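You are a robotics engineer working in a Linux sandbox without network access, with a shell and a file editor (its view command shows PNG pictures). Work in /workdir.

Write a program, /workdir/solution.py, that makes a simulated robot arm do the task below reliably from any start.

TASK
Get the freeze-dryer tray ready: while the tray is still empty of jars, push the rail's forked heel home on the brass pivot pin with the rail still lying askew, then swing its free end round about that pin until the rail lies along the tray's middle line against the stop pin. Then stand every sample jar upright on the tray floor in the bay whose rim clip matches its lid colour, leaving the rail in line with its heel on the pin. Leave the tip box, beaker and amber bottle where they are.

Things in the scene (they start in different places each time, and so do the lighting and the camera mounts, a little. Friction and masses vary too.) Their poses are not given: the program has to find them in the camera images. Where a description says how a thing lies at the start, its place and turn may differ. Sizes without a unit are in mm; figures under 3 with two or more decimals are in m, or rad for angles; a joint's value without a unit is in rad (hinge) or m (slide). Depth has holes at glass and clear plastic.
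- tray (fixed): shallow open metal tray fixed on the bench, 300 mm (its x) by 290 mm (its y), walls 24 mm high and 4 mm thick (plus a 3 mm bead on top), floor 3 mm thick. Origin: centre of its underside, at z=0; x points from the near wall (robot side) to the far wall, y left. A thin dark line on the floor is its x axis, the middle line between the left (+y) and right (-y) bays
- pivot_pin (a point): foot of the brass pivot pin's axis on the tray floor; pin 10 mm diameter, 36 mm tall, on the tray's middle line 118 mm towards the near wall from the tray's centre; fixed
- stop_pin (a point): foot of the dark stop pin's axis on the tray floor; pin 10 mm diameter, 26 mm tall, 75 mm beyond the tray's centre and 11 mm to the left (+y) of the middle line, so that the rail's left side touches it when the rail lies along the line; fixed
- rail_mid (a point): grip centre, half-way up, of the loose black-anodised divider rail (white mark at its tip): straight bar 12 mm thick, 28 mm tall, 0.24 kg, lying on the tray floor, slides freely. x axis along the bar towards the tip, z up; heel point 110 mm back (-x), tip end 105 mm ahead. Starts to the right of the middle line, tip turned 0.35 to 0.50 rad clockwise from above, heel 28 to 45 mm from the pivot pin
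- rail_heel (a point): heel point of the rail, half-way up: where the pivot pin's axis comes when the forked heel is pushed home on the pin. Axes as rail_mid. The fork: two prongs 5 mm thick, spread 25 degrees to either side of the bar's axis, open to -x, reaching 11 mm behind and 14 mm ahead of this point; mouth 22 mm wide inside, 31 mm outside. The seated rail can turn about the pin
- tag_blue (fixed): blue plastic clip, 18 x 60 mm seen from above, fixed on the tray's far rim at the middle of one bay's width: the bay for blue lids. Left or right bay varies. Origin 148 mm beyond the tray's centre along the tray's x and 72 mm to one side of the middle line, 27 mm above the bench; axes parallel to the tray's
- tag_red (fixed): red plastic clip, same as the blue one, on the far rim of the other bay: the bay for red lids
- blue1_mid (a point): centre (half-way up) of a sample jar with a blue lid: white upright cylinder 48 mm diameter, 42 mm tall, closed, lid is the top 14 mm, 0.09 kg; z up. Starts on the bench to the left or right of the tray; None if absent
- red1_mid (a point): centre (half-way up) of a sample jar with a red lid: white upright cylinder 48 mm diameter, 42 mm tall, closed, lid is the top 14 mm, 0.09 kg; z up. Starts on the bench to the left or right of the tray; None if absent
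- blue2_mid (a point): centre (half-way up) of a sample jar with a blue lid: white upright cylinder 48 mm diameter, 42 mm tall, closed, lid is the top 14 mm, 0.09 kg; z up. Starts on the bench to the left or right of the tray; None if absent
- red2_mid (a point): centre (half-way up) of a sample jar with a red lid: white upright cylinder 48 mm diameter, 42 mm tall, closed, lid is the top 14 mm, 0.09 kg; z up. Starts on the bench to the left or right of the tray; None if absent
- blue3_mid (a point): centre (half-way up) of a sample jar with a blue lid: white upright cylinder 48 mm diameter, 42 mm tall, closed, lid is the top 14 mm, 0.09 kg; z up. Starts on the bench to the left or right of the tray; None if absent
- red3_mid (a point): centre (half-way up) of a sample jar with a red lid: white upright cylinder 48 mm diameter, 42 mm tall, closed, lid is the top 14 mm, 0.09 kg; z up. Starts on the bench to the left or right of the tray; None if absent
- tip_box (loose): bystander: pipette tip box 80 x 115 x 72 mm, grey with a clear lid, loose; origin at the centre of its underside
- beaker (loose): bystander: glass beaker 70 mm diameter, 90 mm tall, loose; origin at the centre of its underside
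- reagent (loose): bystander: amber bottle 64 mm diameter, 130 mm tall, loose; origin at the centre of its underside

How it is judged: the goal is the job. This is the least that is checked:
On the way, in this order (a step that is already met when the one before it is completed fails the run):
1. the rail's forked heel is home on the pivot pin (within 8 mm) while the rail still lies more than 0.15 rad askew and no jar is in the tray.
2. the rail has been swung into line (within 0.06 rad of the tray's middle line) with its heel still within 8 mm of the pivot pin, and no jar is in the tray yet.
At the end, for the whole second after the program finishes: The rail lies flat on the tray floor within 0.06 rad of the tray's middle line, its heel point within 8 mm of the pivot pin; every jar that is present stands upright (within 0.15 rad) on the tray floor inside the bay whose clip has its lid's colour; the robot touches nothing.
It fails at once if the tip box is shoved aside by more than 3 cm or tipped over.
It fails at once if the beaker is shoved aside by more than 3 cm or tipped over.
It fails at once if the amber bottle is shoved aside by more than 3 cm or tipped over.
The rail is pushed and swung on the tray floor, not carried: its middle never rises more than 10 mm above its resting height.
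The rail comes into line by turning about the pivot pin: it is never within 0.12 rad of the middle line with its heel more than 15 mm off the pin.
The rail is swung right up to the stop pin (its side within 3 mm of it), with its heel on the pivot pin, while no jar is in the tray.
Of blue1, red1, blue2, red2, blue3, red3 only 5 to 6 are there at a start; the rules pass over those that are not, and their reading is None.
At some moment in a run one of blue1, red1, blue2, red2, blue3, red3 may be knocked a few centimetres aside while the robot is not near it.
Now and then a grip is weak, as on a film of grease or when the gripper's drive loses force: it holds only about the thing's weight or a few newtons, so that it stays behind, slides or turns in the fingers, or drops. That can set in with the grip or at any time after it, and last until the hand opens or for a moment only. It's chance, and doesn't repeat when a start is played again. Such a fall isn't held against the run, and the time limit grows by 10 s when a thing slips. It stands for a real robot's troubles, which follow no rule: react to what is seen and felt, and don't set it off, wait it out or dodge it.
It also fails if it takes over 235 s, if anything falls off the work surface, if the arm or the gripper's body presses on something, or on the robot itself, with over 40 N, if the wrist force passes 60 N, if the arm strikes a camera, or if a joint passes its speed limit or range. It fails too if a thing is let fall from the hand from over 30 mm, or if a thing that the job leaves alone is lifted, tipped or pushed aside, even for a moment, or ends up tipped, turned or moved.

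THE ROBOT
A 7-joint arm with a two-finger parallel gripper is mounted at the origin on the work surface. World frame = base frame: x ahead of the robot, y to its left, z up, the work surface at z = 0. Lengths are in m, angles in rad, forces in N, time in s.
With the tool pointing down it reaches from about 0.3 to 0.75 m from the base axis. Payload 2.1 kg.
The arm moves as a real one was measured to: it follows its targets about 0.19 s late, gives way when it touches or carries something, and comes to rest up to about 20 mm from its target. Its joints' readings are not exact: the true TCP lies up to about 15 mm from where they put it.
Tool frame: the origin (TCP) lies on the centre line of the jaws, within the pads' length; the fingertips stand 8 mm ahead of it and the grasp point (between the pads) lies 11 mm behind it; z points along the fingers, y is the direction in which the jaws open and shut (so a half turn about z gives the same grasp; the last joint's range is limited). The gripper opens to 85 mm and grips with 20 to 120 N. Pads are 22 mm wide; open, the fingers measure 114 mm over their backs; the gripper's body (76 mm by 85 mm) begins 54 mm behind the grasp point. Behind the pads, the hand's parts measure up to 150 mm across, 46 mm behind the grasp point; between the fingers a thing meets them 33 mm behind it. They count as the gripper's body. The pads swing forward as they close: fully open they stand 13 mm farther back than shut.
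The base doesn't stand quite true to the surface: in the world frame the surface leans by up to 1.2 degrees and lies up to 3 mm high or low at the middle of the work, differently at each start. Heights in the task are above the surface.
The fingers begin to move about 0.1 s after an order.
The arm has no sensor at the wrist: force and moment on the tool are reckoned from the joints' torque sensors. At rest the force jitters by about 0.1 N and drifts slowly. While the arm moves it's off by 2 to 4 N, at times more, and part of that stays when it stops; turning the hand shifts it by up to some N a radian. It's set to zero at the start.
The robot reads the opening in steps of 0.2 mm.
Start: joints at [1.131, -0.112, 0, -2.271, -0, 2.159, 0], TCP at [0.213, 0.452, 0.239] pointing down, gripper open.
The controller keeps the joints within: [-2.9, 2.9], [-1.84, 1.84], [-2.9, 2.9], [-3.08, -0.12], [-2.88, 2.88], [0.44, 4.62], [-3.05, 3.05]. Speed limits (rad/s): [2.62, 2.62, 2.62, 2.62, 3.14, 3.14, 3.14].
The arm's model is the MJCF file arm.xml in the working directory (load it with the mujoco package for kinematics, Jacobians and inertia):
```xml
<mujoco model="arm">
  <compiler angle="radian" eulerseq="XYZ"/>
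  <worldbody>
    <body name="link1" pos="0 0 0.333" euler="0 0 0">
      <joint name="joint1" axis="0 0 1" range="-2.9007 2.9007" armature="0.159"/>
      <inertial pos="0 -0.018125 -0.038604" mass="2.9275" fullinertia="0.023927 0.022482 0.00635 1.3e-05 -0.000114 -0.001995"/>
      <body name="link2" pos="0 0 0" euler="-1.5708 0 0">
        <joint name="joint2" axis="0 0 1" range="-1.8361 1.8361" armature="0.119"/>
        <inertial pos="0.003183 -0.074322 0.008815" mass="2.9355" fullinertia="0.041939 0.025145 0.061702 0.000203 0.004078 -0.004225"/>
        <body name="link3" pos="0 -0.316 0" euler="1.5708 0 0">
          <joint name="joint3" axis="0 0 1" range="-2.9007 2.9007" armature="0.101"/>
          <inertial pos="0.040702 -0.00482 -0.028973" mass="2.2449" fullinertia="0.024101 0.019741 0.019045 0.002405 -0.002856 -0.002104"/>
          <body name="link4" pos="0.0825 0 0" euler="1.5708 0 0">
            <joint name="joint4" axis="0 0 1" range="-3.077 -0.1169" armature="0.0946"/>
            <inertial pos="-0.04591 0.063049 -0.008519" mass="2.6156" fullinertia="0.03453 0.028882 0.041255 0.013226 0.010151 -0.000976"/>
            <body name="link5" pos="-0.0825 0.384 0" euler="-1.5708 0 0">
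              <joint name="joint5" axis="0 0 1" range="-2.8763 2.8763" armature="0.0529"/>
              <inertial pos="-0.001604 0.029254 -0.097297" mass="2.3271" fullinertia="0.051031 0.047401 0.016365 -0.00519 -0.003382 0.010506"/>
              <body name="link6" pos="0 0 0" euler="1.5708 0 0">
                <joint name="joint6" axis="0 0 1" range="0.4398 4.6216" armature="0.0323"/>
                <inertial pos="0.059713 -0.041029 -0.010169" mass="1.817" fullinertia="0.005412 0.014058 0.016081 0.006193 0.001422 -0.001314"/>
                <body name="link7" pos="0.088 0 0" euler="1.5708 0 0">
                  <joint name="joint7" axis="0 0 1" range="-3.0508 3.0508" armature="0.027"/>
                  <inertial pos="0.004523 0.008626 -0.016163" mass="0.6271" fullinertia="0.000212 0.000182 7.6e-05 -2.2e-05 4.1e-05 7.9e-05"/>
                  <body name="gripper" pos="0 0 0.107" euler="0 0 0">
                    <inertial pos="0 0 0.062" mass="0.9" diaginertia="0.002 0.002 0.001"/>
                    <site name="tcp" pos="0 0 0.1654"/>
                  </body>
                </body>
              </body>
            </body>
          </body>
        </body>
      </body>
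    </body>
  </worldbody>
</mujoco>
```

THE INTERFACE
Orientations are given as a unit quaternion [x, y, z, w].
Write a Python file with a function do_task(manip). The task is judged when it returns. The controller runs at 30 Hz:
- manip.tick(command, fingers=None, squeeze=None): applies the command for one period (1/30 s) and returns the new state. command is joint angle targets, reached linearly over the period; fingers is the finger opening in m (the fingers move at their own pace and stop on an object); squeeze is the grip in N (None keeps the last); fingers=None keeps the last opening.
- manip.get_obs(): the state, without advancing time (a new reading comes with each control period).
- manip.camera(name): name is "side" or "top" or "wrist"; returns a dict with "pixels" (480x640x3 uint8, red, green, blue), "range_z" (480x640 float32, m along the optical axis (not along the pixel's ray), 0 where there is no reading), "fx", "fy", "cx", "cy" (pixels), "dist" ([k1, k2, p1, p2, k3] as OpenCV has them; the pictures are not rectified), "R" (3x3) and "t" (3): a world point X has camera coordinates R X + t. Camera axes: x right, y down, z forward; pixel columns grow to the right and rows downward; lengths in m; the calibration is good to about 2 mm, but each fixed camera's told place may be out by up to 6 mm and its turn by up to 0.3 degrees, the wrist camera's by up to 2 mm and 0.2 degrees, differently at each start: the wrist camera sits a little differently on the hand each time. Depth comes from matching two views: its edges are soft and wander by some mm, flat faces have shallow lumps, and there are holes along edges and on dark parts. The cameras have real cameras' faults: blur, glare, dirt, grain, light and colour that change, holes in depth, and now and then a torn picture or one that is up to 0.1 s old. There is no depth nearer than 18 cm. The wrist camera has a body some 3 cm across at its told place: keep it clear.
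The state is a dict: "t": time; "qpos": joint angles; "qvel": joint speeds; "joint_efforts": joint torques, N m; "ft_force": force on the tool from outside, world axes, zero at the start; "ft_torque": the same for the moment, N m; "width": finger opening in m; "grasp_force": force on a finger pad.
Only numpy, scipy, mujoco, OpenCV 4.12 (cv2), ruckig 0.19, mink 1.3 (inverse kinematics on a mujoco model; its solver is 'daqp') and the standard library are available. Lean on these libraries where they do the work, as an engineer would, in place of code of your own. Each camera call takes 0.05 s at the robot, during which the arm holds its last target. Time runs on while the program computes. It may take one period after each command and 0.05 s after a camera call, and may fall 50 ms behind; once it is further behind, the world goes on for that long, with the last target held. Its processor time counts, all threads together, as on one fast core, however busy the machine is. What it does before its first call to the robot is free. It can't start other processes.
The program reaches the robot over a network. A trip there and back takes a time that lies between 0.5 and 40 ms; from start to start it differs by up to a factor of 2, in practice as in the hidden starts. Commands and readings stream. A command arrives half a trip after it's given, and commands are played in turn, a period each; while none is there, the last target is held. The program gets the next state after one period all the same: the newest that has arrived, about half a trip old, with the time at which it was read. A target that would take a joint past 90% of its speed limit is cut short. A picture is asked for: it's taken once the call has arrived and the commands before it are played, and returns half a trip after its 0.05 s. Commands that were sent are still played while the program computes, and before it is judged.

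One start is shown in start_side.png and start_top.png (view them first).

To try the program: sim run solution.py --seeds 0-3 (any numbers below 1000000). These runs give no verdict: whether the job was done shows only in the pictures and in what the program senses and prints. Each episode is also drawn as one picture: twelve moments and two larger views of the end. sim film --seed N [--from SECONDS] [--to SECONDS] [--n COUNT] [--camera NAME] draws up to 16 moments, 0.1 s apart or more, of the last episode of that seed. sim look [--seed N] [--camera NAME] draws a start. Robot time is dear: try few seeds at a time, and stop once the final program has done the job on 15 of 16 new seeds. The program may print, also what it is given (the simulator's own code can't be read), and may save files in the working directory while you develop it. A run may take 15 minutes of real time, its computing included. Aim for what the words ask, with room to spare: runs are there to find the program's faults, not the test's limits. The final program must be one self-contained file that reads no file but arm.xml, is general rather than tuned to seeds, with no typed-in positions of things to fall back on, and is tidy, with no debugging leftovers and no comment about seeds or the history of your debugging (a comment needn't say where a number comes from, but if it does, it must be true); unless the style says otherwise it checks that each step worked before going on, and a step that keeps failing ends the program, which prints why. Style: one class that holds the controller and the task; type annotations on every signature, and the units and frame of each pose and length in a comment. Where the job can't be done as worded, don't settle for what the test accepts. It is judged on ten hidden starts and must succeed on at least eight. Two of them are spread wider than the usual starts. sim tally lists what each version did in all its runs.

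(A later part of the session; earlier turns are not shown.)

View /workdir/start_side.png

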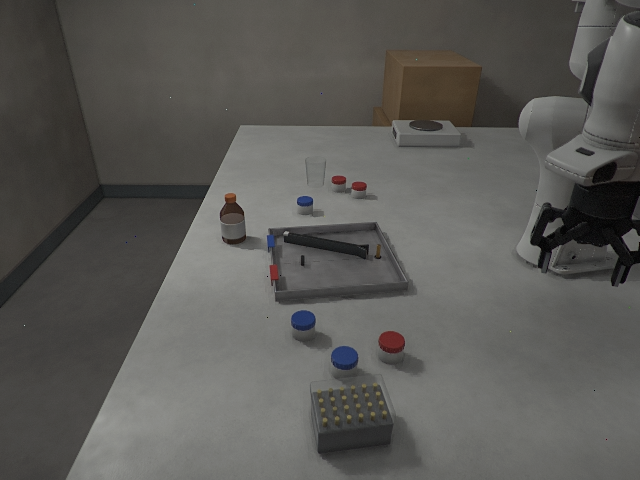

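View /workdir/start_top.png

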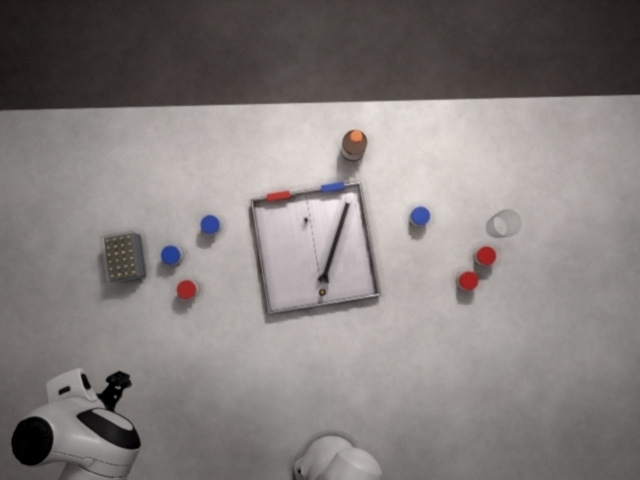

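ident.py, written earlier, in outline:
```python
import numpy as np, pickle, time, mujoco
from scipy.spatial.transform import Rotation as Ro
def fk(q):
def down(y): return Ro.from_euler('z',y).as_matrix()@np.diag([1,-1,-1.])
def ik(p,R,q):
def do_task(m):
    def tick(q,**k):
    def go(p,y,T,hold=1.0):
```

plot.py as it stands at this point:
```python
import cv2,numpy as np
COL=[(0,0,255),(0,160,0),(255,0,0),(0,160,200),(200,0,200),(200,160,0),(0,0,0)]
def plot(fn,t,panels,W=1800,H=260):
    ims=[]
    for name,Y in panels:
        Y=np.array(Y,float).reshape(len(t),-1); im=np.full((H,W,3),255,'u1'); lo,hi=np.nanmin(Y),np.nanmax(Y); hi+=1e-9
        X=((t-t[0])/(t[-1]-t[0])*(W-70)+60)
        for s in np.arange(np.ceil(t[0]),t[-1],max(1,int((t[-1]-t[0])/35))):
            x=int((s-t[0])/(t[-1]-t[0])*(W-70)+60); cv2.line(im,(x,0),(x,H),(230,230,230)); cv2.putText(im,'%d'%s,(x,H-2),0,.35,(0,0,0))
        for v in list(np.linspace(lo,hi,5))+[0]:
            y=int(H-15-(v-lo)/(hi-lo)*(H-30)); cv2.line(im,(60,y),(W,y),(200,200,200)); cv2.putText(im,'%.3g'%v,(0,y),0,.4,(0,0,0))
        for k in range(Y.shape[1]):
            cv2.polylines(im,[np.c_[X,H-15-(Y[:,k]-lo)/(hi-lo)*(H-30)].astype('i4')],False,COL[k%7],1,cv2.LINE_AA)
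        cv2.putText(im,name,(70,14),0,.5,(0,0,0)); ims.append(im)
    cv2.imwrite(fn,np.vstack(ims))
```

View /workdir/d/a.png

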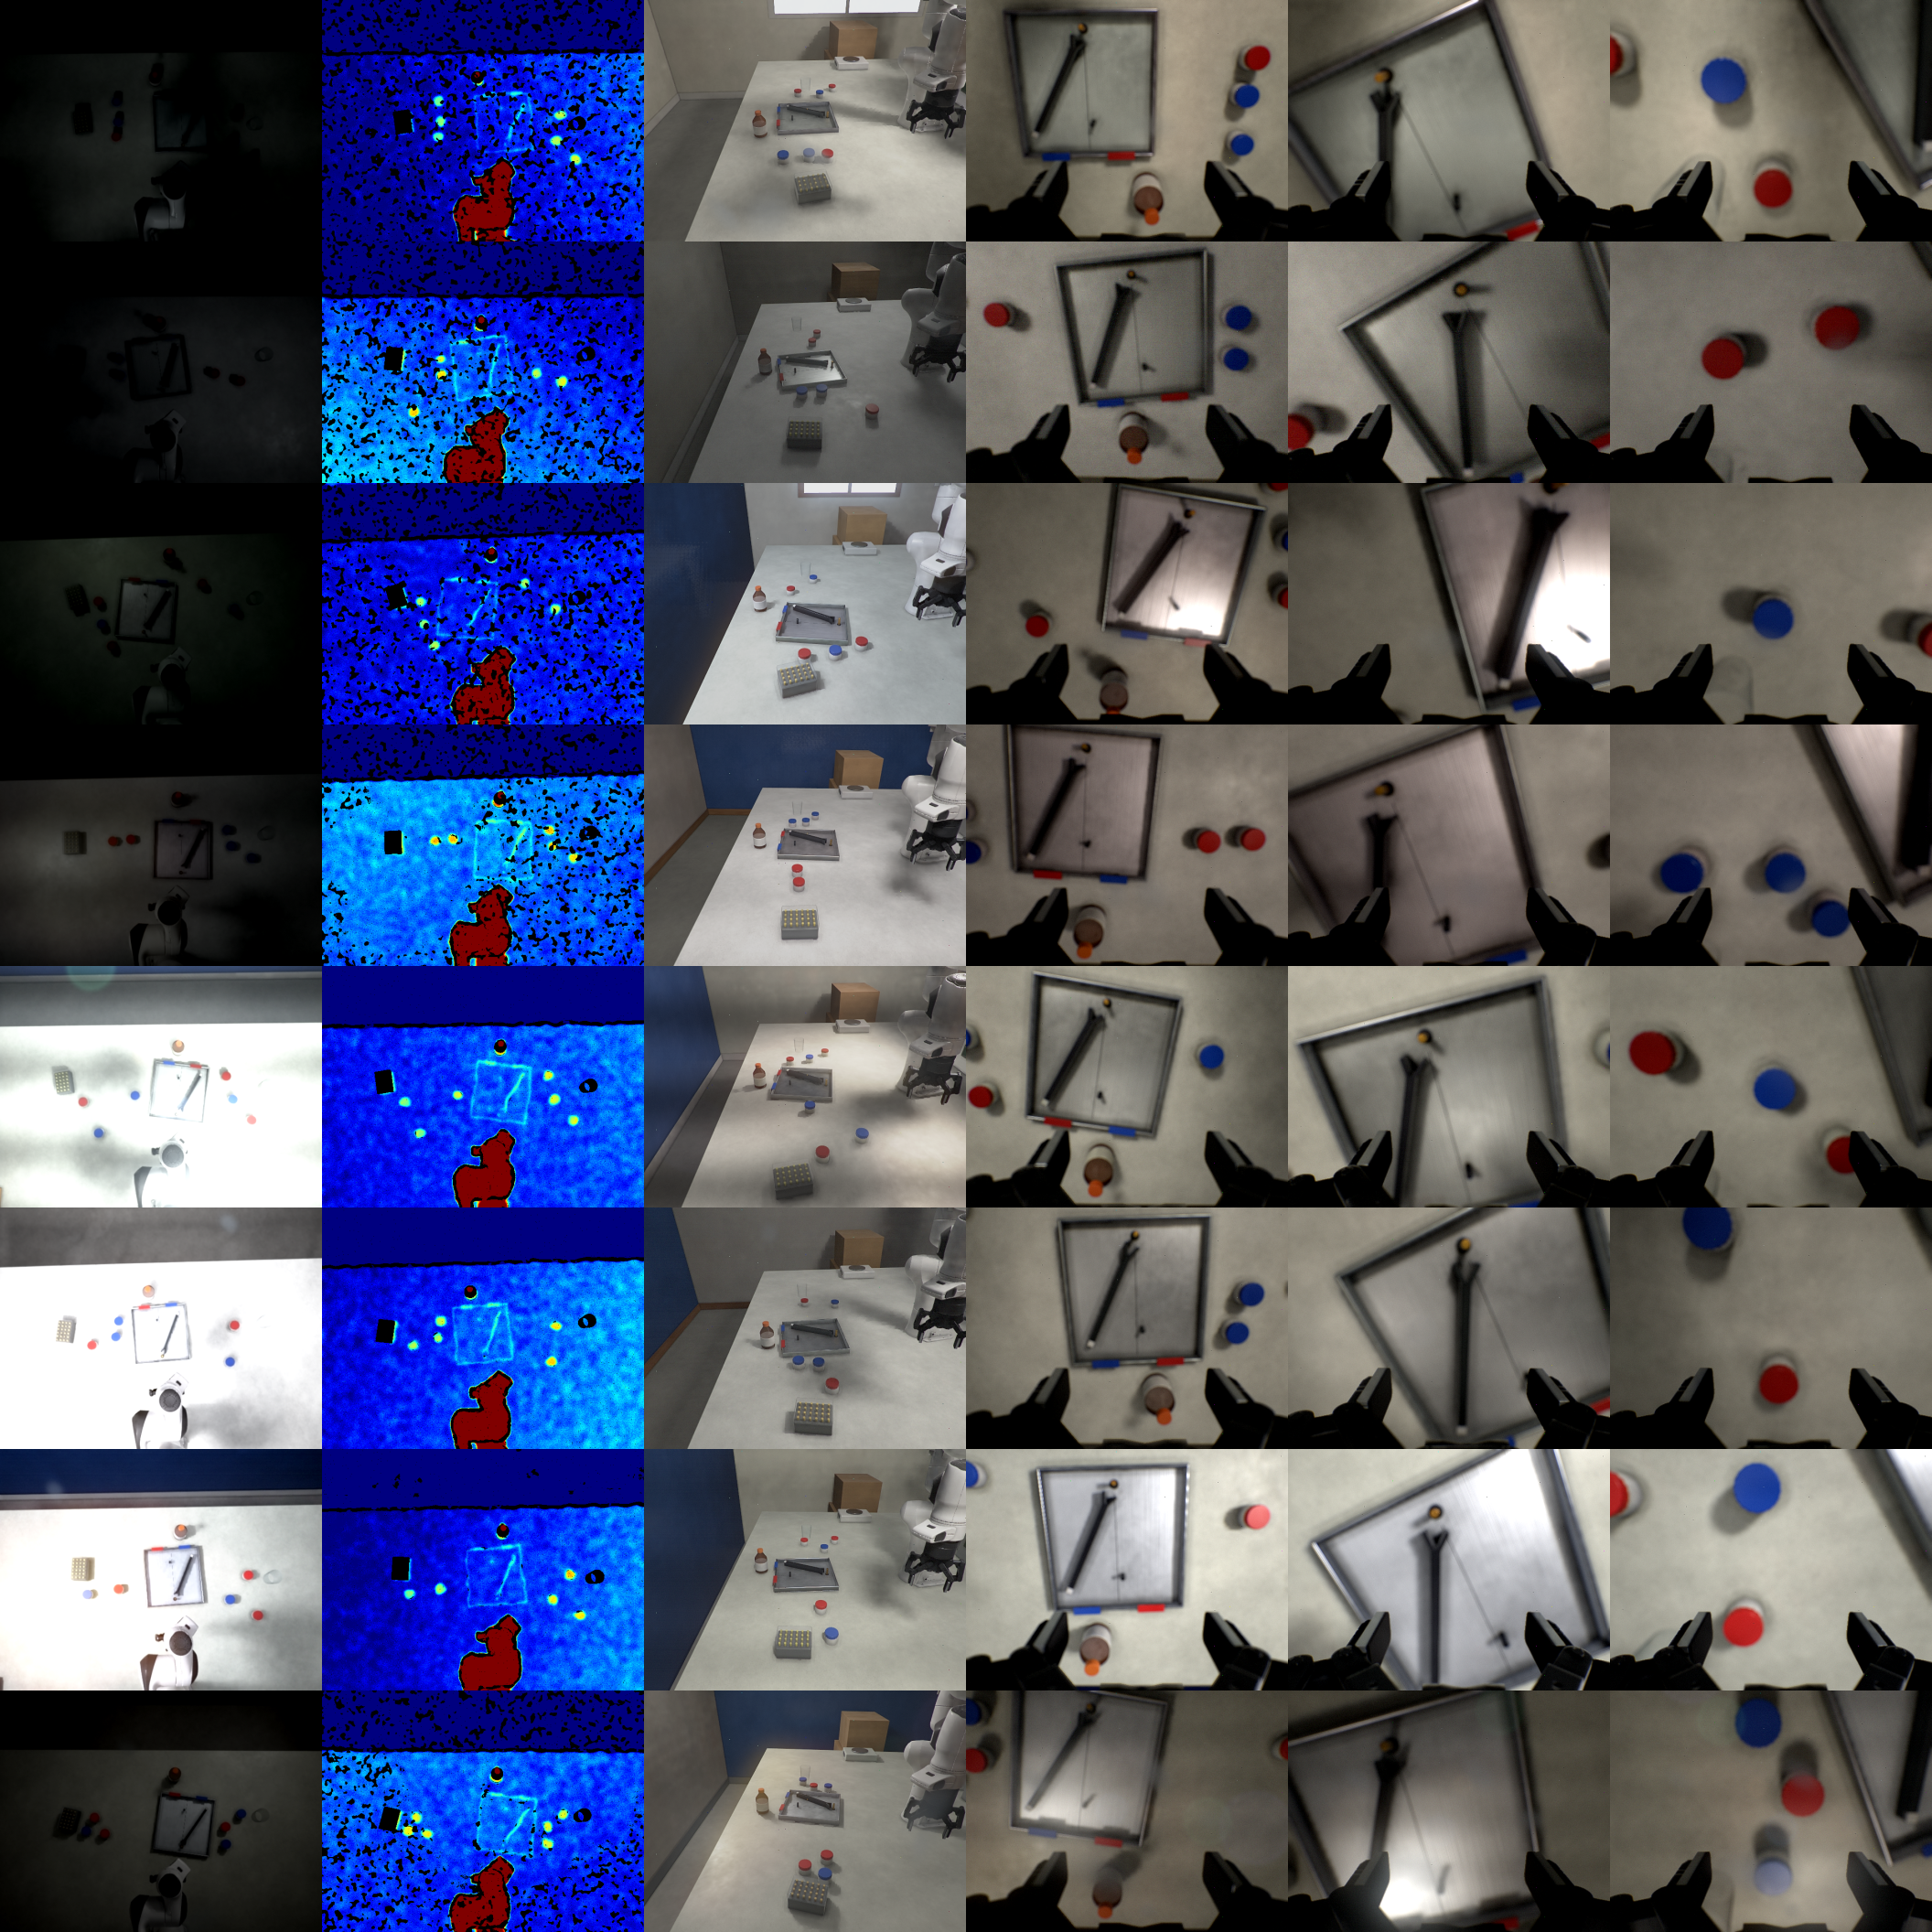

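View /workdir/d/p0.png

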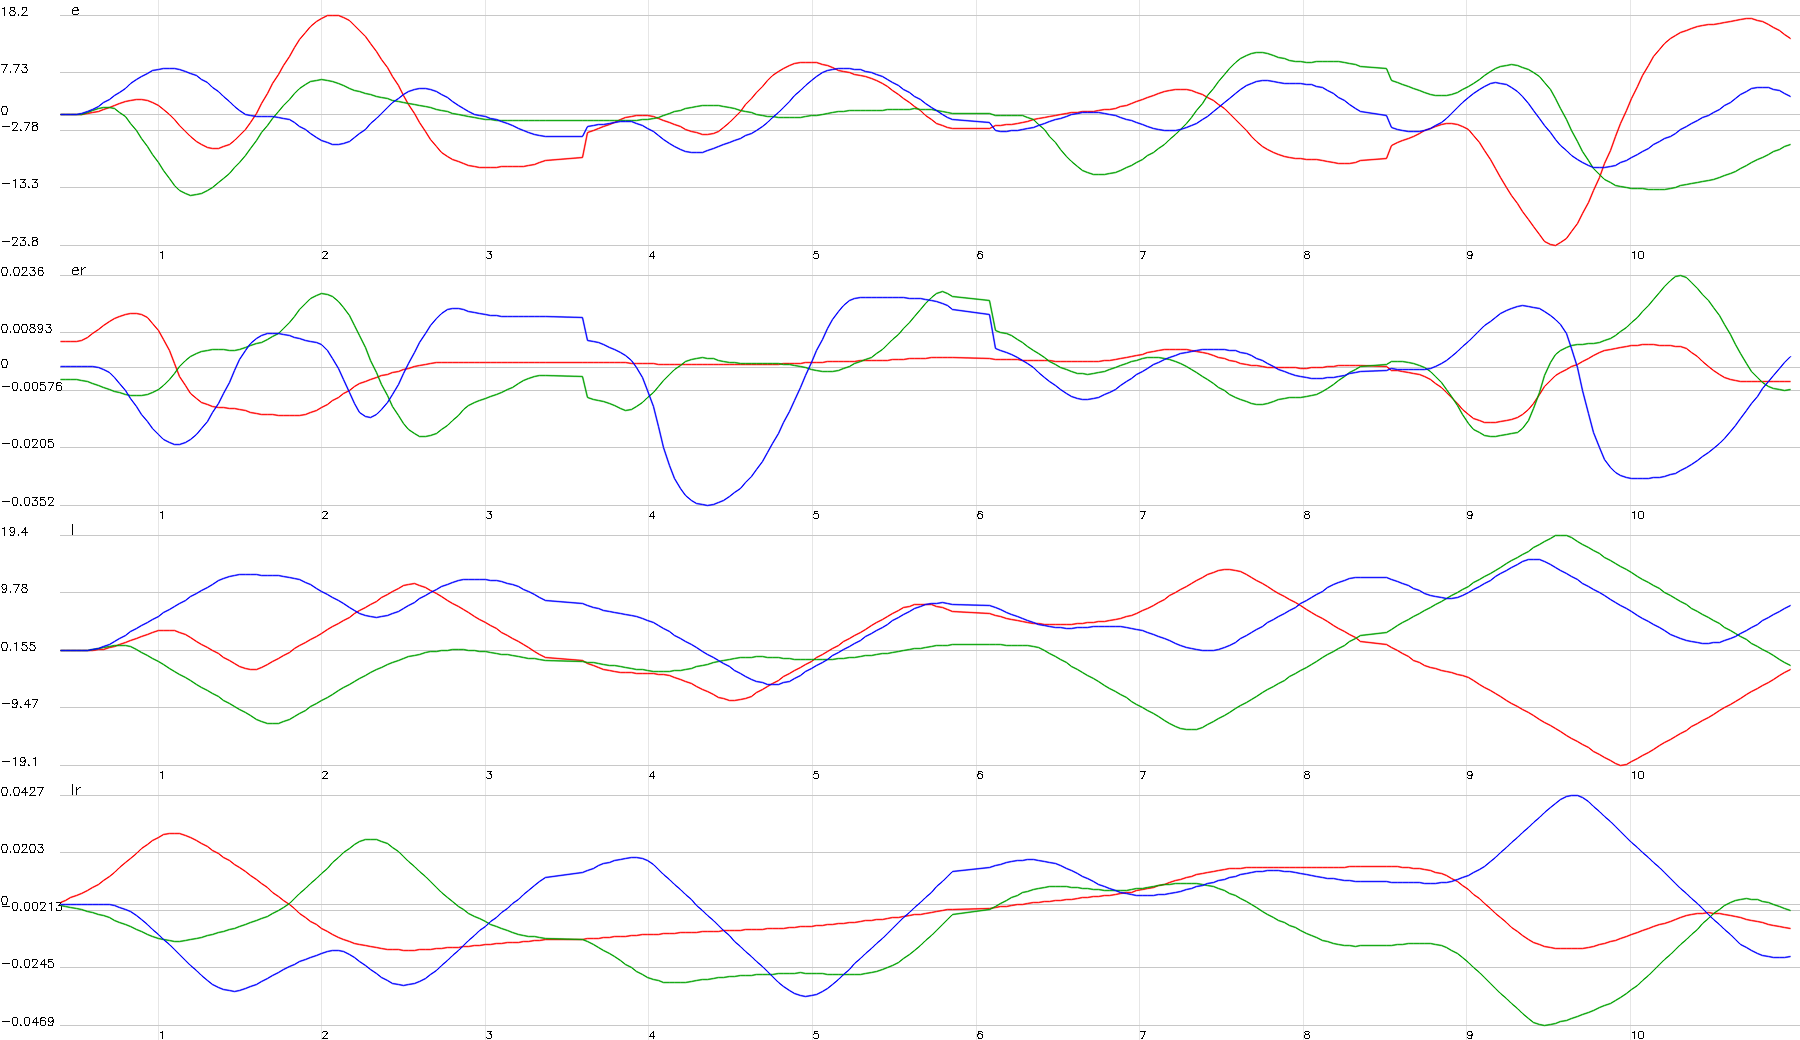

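```bash
cd /workdir; cat > fit.py <<'E'
import numpy as np,pickle,glob
from ident import *
from scipy.signal import savgol_filter as sg
from plot import plot
np.set_printoptions(precision=3,suppress=True,linewidth=170)
log,pics=pickle.load(open(sorted(glob.glob('d/id_*'))[0],'rb'))
sets=[(np.array([o['t'] for q,o in log]),np.array([q for q,o in log]),np.array([o['qpos'] for q,o in log]))]
log,pics=pickle.load(open('d/s46.pkl','rb'))
q=pics[0][2]['qpos'];p0=fk(q)[0];y0=1.131;ref=[]
for p,y,T in [([.55,0,.37],0,2.2),([.51,-.03,.16],-.4,1.5),([.51,-.33,.16],-.6,1.5),([.30,0,.25],0,1.7)]:
    n=int(T*30);p=np.array(p)
    for i in range(1,n+25):
        s=min(1,i/n); s=s**3*(10-15*s+6*s*s); ref.append((p0+s*(p-p0),down(y0+s*(y-y0))))
    p0,y0=p,y
C=[]
for (p,R),(e,I,o) in zip(ref,log):
    q=ik(p+I[:3],Ro.from_rotvec(I[3:]).as_matrix()@R,q);C.append(q)
sets.append((np.array([l[2]['t'] for l in log]),np.array(C),np.array([l[2]['qpos'] for l in log])))
Kq=np.array([40,30,50,25,35,25,10.])
for off in (.1654,0):
 for dl in (0.02,.04,.06,.08):
  A=[];b=[];jj=[]
  for t,C,Q in sets:
    V=sg(Q,5,2,deriv=1,delta=1/30,axis=0);Ac=sg(Q,7,2,deriv=2,delta=1/30,axis=0)
    Cd=np.array([np.interp(t-dl,t,C[:,j]) for j in range(7)]).T
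    for i in range(8,len(t)-4):
        if t[i+3]-t[i-7]>.35: continue
        p,R,J=fk(Q[i]); mujoco.mj_forward(M,D); Mm=np.zeros((7,7)); 
        Ma=np.zeros(7); mujoco.mj_mulM(M,D,Ma,Ac[i].copy())
        J=J.copy(); J[:3]+=np.cross(J[3:].T,-R[:,2]*off).T; e=Cd[i]-Q[i]; v=V[i]
        Gv=J[:3].T@J[:3];Gw=J[3:].T@J[3:]
        for j in range(7):
            if abs(v[j])>.015:
                u=np.eye(7)[j]
                A.append(np.r_[-(Gv@e)[j],-(Gw@e)[j],(Gv@v)[j],(Gw@v)[j],Ma[j],J[2,j]*9.8,u*v[j],u*np.sign(v[j]),u]);b.append(Kq[j]*e[j]);jj.append(j)
  A=np.array(A);b=np.array(b);jj=np.array(jj)
  for fix in (None,(400,15),(750,15)):
    if fix: bb=b-A[:,:2]@fix; x=np.r_[fix,np.linalg.lstsq(A[:,2:],bb)[0]]
    else: x=np.linalg.lstsq(A,b)[0]
    r=A@x-b
    print(off,dl,x[:6],'rms',r.std().round(3),'\n   d',x[6:13],'f',x[13:20],'b',x[20:])
print(np.bincount(jj))
E
python fit.py
```

```text
0.1654 0.02 [164.532   2.62   18.938   0.685   0.917   0.308] rms 0.231 
   d [ 7.88   7.379 -8.594  7.167  3.259  3.934  1.709] f [0.599 0.782 0.569 0.675 0.752 0.55  0.209] b [-0.155  0.577  0.228 -0.765  0.084 -0.144  0.005]
0.1654 0.02 [400.     15.     56.356   3.079   1.659   0.253] rms 0.305 
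   d [  7.497   7.822 -32.655   7.763   3.548   3.831   1.616] f [0.955 1.207 1.387 0.862 0.801 0.622 0.414] b [-0.062 -0.655  0.191  0.261  0.166  0.179 -0.031]
0.1654 0.02 [750.     15.    114.837   2.93    2.611   0.215] rms 0.488 
   d [  6.959   8.092 -53.579   8.733   4.625   3.946   1.83 ] f [1.345 1.731 2.024 1.307 0.867 0.441 0.392] b [ 0.154 -2.086  0.227  1.44   0.09   0.397 -0.01 ]
0.1654 0.04 [157.002   2.979  14.74    0.698   0.734   0.314] rms 0.194 
   d [ 7.17   6.945 -9.386  6.736  3.337  3.467  1.518] f [0.562 0.759 0.633 0.638 0.743 0.558 0.211] b [-0.146  0.634  0.226 -0.816  0.085 -0.15   0.004]
0.1654 0.04 [400.     15.     48.966   2.777   1.36    0.309] rms 0.264 
   d [  6.812   7.431 -31.041   7.409   3.494   3.38    1.458] f [0.893 1.186 1.345 0.824 0.804 0.62  0.4  ] b [-0.037 -0.366  0.233  0.007  0.155  0.125 -0.027]
0.1654 0.04 [750.     15.    100.897   2.618   2.146   0.336] rms 0.449 
   d [  6.321   7.742 -50.639   8.479   4.125   3.518   1.686] f [1.248 1.704 1.906 1.244 0.868 0.44  0.376] b [ 0.187 -1.454  0.308  0.889  0.089  0.278 -0.005]
0.1654 0.06 [133.357   2.284   8.864   0.534   0.538   0.311] rms 0.171 
   d [ 6.455  6.439 -8.708  6.231  3.407  2.996  1.327] f [0.511 0.708 0.645 0.597 0.729 0.558 0.199] b [-0.146  0.71   0.22  -0.88   0.08  -0.167  0.006]
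0.1654 0.06 [400.     15.     41.477   2.475   1.094   0.353] rms 0.249 
   d [  6.092   7.002 -29.927   7.021   3.401   2.919   1.289] f [0.845 1.168 1.319 0.792 0.806 0.618 0.389] b [-0.017 -0.136  0.266 -0.195  0.144  0.082 -0.024]
0.1654 0.06 [750.     15.     86.771   2.308   1.733   0.438] rms 0.444 
   d [  5.635   7.343 -48.607   8.172   3.64    3.08    1.528] f [1.175 1.68  1.823 1.191 0.868 0.439 0.364] b [ 0.213 -0.924  0.373  0.424  0.087  0.177 -0.   ]
0.1654 0.08 [100.771   0.57    3.028   0.258   0.363   0.294] rms 0.158 
   d [ 5.729  5.867 -7.291  5.673  3.488  2.525  1.139] f [0.456 0.641 0.632 0.56  0.708 0.547 0.172] b [-0.152  0.758  0.207 -0.92   0.069 -0.189  0.01 ]
0.1654 0.08 [400.     15.     33.92    2.173   0.862   0.384] rms 0.256 
   d [  5.34    6.536 -29.158   6.601   3.27    2.448   1.109] f [0.81  1.152 1.304 0.764 0.806 0.616 0.38 ] b [-0.     0.031  0.292 -0.344  0.133  0.051 -0.021]
0.1654 0.08 [750.     15.     72.511   1.999   1.374   0.517] rms 0.461 
   d [  4.904   6.899 -47.214   7.818   3.159   2.634   1.356] f [1.12  1.658 1.766 1.145 0.869 0.437 0.354] b [ 0.235 -0.503  0.425  0.053  0.084  0.096  0.003]
0 0.02 [44.448  1.884 -0.267  0.553  0.569  0.291] rms 0.25 
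   d [ 7.925  6.743 -3.204  7.149  4.259  4.045  1.7  ] f [0.465 0.579 0.303 0.526 0.643 0.56  0.198] b [-0.228  0.91   0.252 -1.009  0.199 -0.182  0.006]
0 0.02 [400.     15.     59.691   2.961   1.59   -0.049] rms 0.519 
   d [  6.798   6.143 -39.373   8.293   7.589   4.23    1.784] f [1.005 0.991 1.302 0.848 1.027 0.561 0.396] b [-0.08  -2.264  0.334  1.867  0.131  0.663 -0.015]
0 0.02 [750.     15.    120.995   2.722   2.49   -0.345] rms 0.929 
   d [  5.663   5.385 -63.421   9.361  10.98    4.573   2.125] f [1.438 1.317 1.839 1.279 1.444 0.377 0.361] b [ 0.121 -5.061  0.478  4.415 -0.11   1.306  0.02 ]
0 0.04 [44.84   2.245 -1.099  0.582  0.463  0.277] rms 0.209 
   d [ 7.197  6.294 -5.027  6.721  4.381  3.58   1.506] f [0.449 0.571 0.414 0.507 0.633 0.562 0.202] b [-0.217  0.834  0.237 -0.945  0.201 -0.165  0.005]
0 0.04 [400.     15.     52.421   2.649   1.302   0.038] rms 0.464 
   d [  6.092   5.719 -36.794   7.962   6.309   3.825   1.641] f [0.948 0.974 1.233 0.801 1.026 0.558 0.381] b [-0.055 -1.811  0.378  1.474  0.146  0.569 -0.009]
0 0.04 [750.     15.    107.37    2.388   2.047  -0.162] rms 0.849 
   d [  4.968   4.969 -58.534   9.142   8.172   4.232   2.014] f [1.35  1.295 1.66  1.197 1.438 0.374 0.342] b [ 0.156 -4.116  0.565  3.596 -0.063  1.111  0.028]
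0 0.06 [40.996  2.    -2.429  0.5    0.356  0.264] rms 0.179 
   d [ 6.459  5.819 -5.984  6.256  4.452  3.104  1.314] f [0.429 0.556 0.492 0.492 0.619 0.558 0.196] b [-0.208  0.785  0.223 -0.906  0.197 -0.16   0.005]
0 0.06 [400.     15.     45.034   2.338   1.048   0.112] rms 0.432 
   d [  5.352   5.262 -34.723   7.591   5.115   3.407   1.485] f [0.905 0.959 1.181 0.76  1.028 0.554 0.368] b [-0.033 -1.428  0.414  1.14   0.154  0.489 -0.004]
0 0.06 [750.     15.     93.515   2.058   1.654  -0.004] rms 0.804 
   d [  4.231   4.517 -54.586   8.861   5.615   3.876   1.883] f [1.284 1.277 1.518 1.127 1.439 0.37  0.327] b [ 0.184 -3.294  0.636  2.882 -0.029  0.94   0.036]
0 0.08 [33.327  1.065 -3.953  0.333  0.256  0.249] rms 0.158 
   d [ 5.713  5.317 -6.281  5.756  4.501  2.621  1.124] f [0.405 0.535 0.542 0.48  0.599 0.546 0.181] b [-0.201  0.748  0.207 -0.88   0.188 -0.165  0.008]
0 0.08 [400.     15.     37.558   2.028   0.827   0.171] rms 0.421 
   d [  4.586   4.776 -33.018   7.183   3.972   2.976   1.315] f [0.873 0.946 1.142 0.726 1.033 0.55  0.359] b [-0.016 -1.12   0.442  0.871  0.158  0.423 -0.001]
0 0.08 [750.     15.     79.479   1.733   1.315   0.128] rms 0.787 
   d [  3.46    4.032 -51.337   8.523   3.23    3.506   1.736] f [1.236 1.26  1.407 1.068 1.447 0.365 0.315] b [ 0.208 -2.605  0.693  2.282 -0.008  0.795  0.041]
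[447 545 100 539  11 447 446]
```

```bash
cd /workdir; python - <<'E'
s=open('fit.py').read()
open('fit2.py','w').write(s[:s.index('for off in')]+'''
from scipy.optimize import least_squares
from multiprocessing import Pool
def simu(x,t,C,q0):
    m=mujoco.MjModel.from_xml_path('arm.xml'); d=mujoco.MjData(m); m.opt.gravity[:]=0; m.opt.timestep=.004; m.opt.integrator=3
    m.dof_frictionloss[:]=x[13:20]; m.dof_damping[:]=x[6:13]; m.dof_solref[:]=[.008,1]; m.dof_solimp[:,:2]=.9999
    d.qpos[:]=q0; T=np.arange(t[0],t[-1]+.01,.004); Cd=np.array([np.interp(T-x[5],t,C[:,j]) for j in range(7)]).T
    J=np.zeros((6,7)); Q=[]; Kx=np.repeat(x[:2],3);Dx=np.repeat(x[2:4],3)
    for c in Cd:
        mujoco.mj_step1(m,d); mujoco.mj_jacSite(m,d,J[:3],J[3:],0); e=c-d.qpos
        d.qfrc_applied[:]=Kq*e+J.T@(Kx*(J@e)-Dx*(J@d.qvel))-J[2]*9.8*x[4]+d.qfrc_bias
        Q.append(d.qpos.copy()); mujoco.mj_step2(m,d)
    Q=np.array(Q); return np.array([np.interp(t,T,Q[:,j]) for j in range(7)]).T
sets[0]=tuple(a[:830] for a in sets[0])
x0=np.r_[400,15,41,2.5,.35,.06,6,7,6,7,3.4,2.9,1.3,.85,1.17,1.0,.8,.8,.62,.39]
def res(z): return np.r_[np.concatenate([(simu(z*x0,t,C,Q[0])-Q).ravel() for t,C,Q in sets]),.01*(z-1)]
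if __name__=='__main__':
  with Pool(4) as P:
    def jac(z):
        r=P.map(res,[z]+[z+.02*u for u in np.eye(len(z))]); return np.array([(a-r[0])/.02 for a in r[1:]]).T
    print(res(np.ones(20)).std())
    s=least_squares(res,np.ones(20),jac,max_nfev=12,bounds=(.05,5)); x=s.x*x0; print(x,s.fun.std()); np.save('d/x.npy',x)
    t,C,Q=sets[0]; S=simu(x,t,C,Q[0]); t2,C2,Q2=sets[1]; S2=simu(x,t2,C2,Q2[0])
    plot('d/p0.png',np.r_[t,t2+t[-1]],[('q',np.r_[S-Q,S2-Q2]),('p',[1e3*(fk(a)[0]-fk(b)[0]) for a,b in zip(np.r_[S,S2],np.r_[Q,Q2])])])
''')
E
time python fit2.py
```

View /workdir/d/p0.png

```text
0.006688181899264661
[255.837   7.038  24.654   1.232   0.228   0.056   7.025   6.686   5.088   5.869   5.541   3.302   1.407   0.681   0.828   0.842   0.648   1.128   0.537   0.258] 0.0034642039598038717

real	0m15.029s
user	0m45.253s
sys	0m0.337s
```

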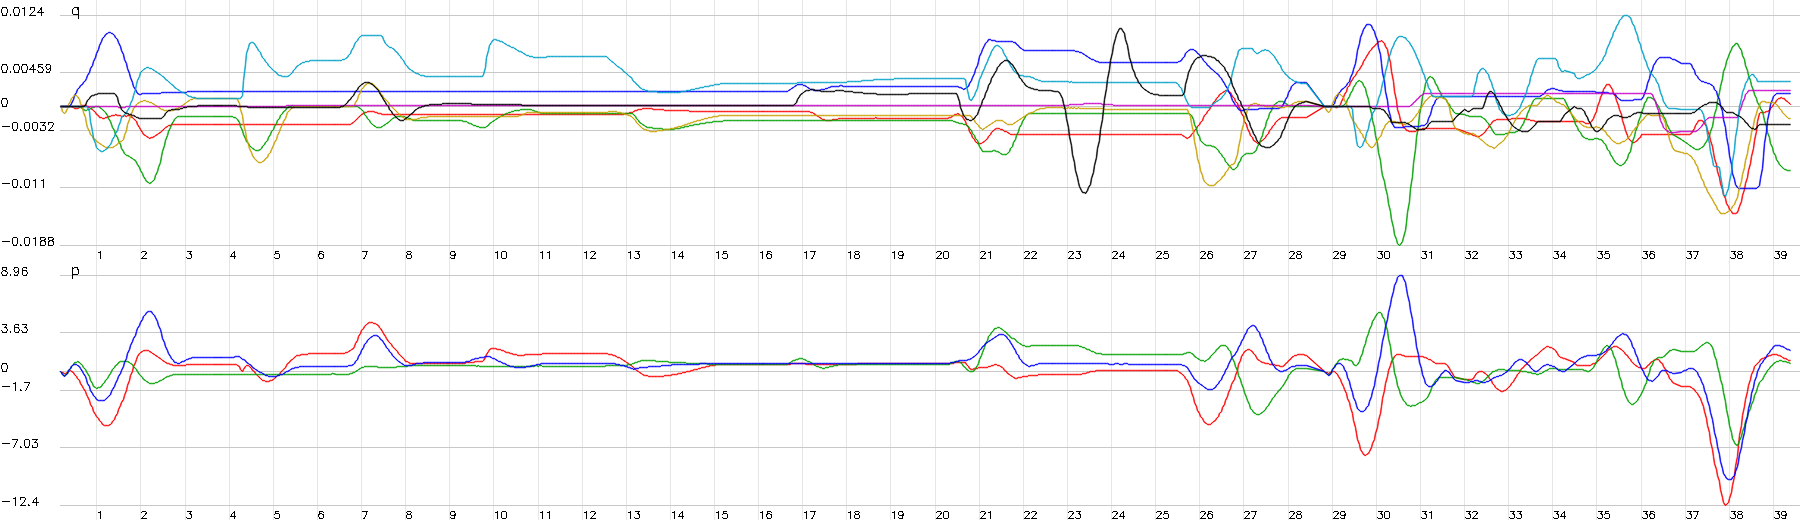

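```bash
cd /workdir; python - <<'E'
s=open('fit2.py').read()
s=s.replace("d.qfrc_applied[:]=Kq*e+","d.qfrc_applied[:]=x[20:27]*e+(x[27:34]-1)+").replace("+d.qfrc_bias","+d.qfrc_bias*(x[34]-1)")
s=s.replace(".8,.8,.62,.39]",".8,.8,.62,.39,Kq,np.ones(7),1.5]").replace("np.ones(20)","np.ones(35)").replace("max_nfev=12","max_nfev=25")
open('fit2.py','w').write(s)
E
time python fit2.py
```

View /workdir/d/p0.png

```text
0.006546123491849387
[295.399  14.095  22.894   1.901   0.383   0.084   9.179   9.153   6.688   7.701   3.972   4.648   1.943   1.145   1.218   0.683   0.873   1.136   1.078   0.436  78.309
  50.613  54.215  33.589  48.621  47.466  15.783   1.183   0.928   0.499   1.205   0.789   0.828   0.989   0.774] 0.0012248449663025253

real	0m36.096s
user	2m5.151s
sys	0m0.467s
```

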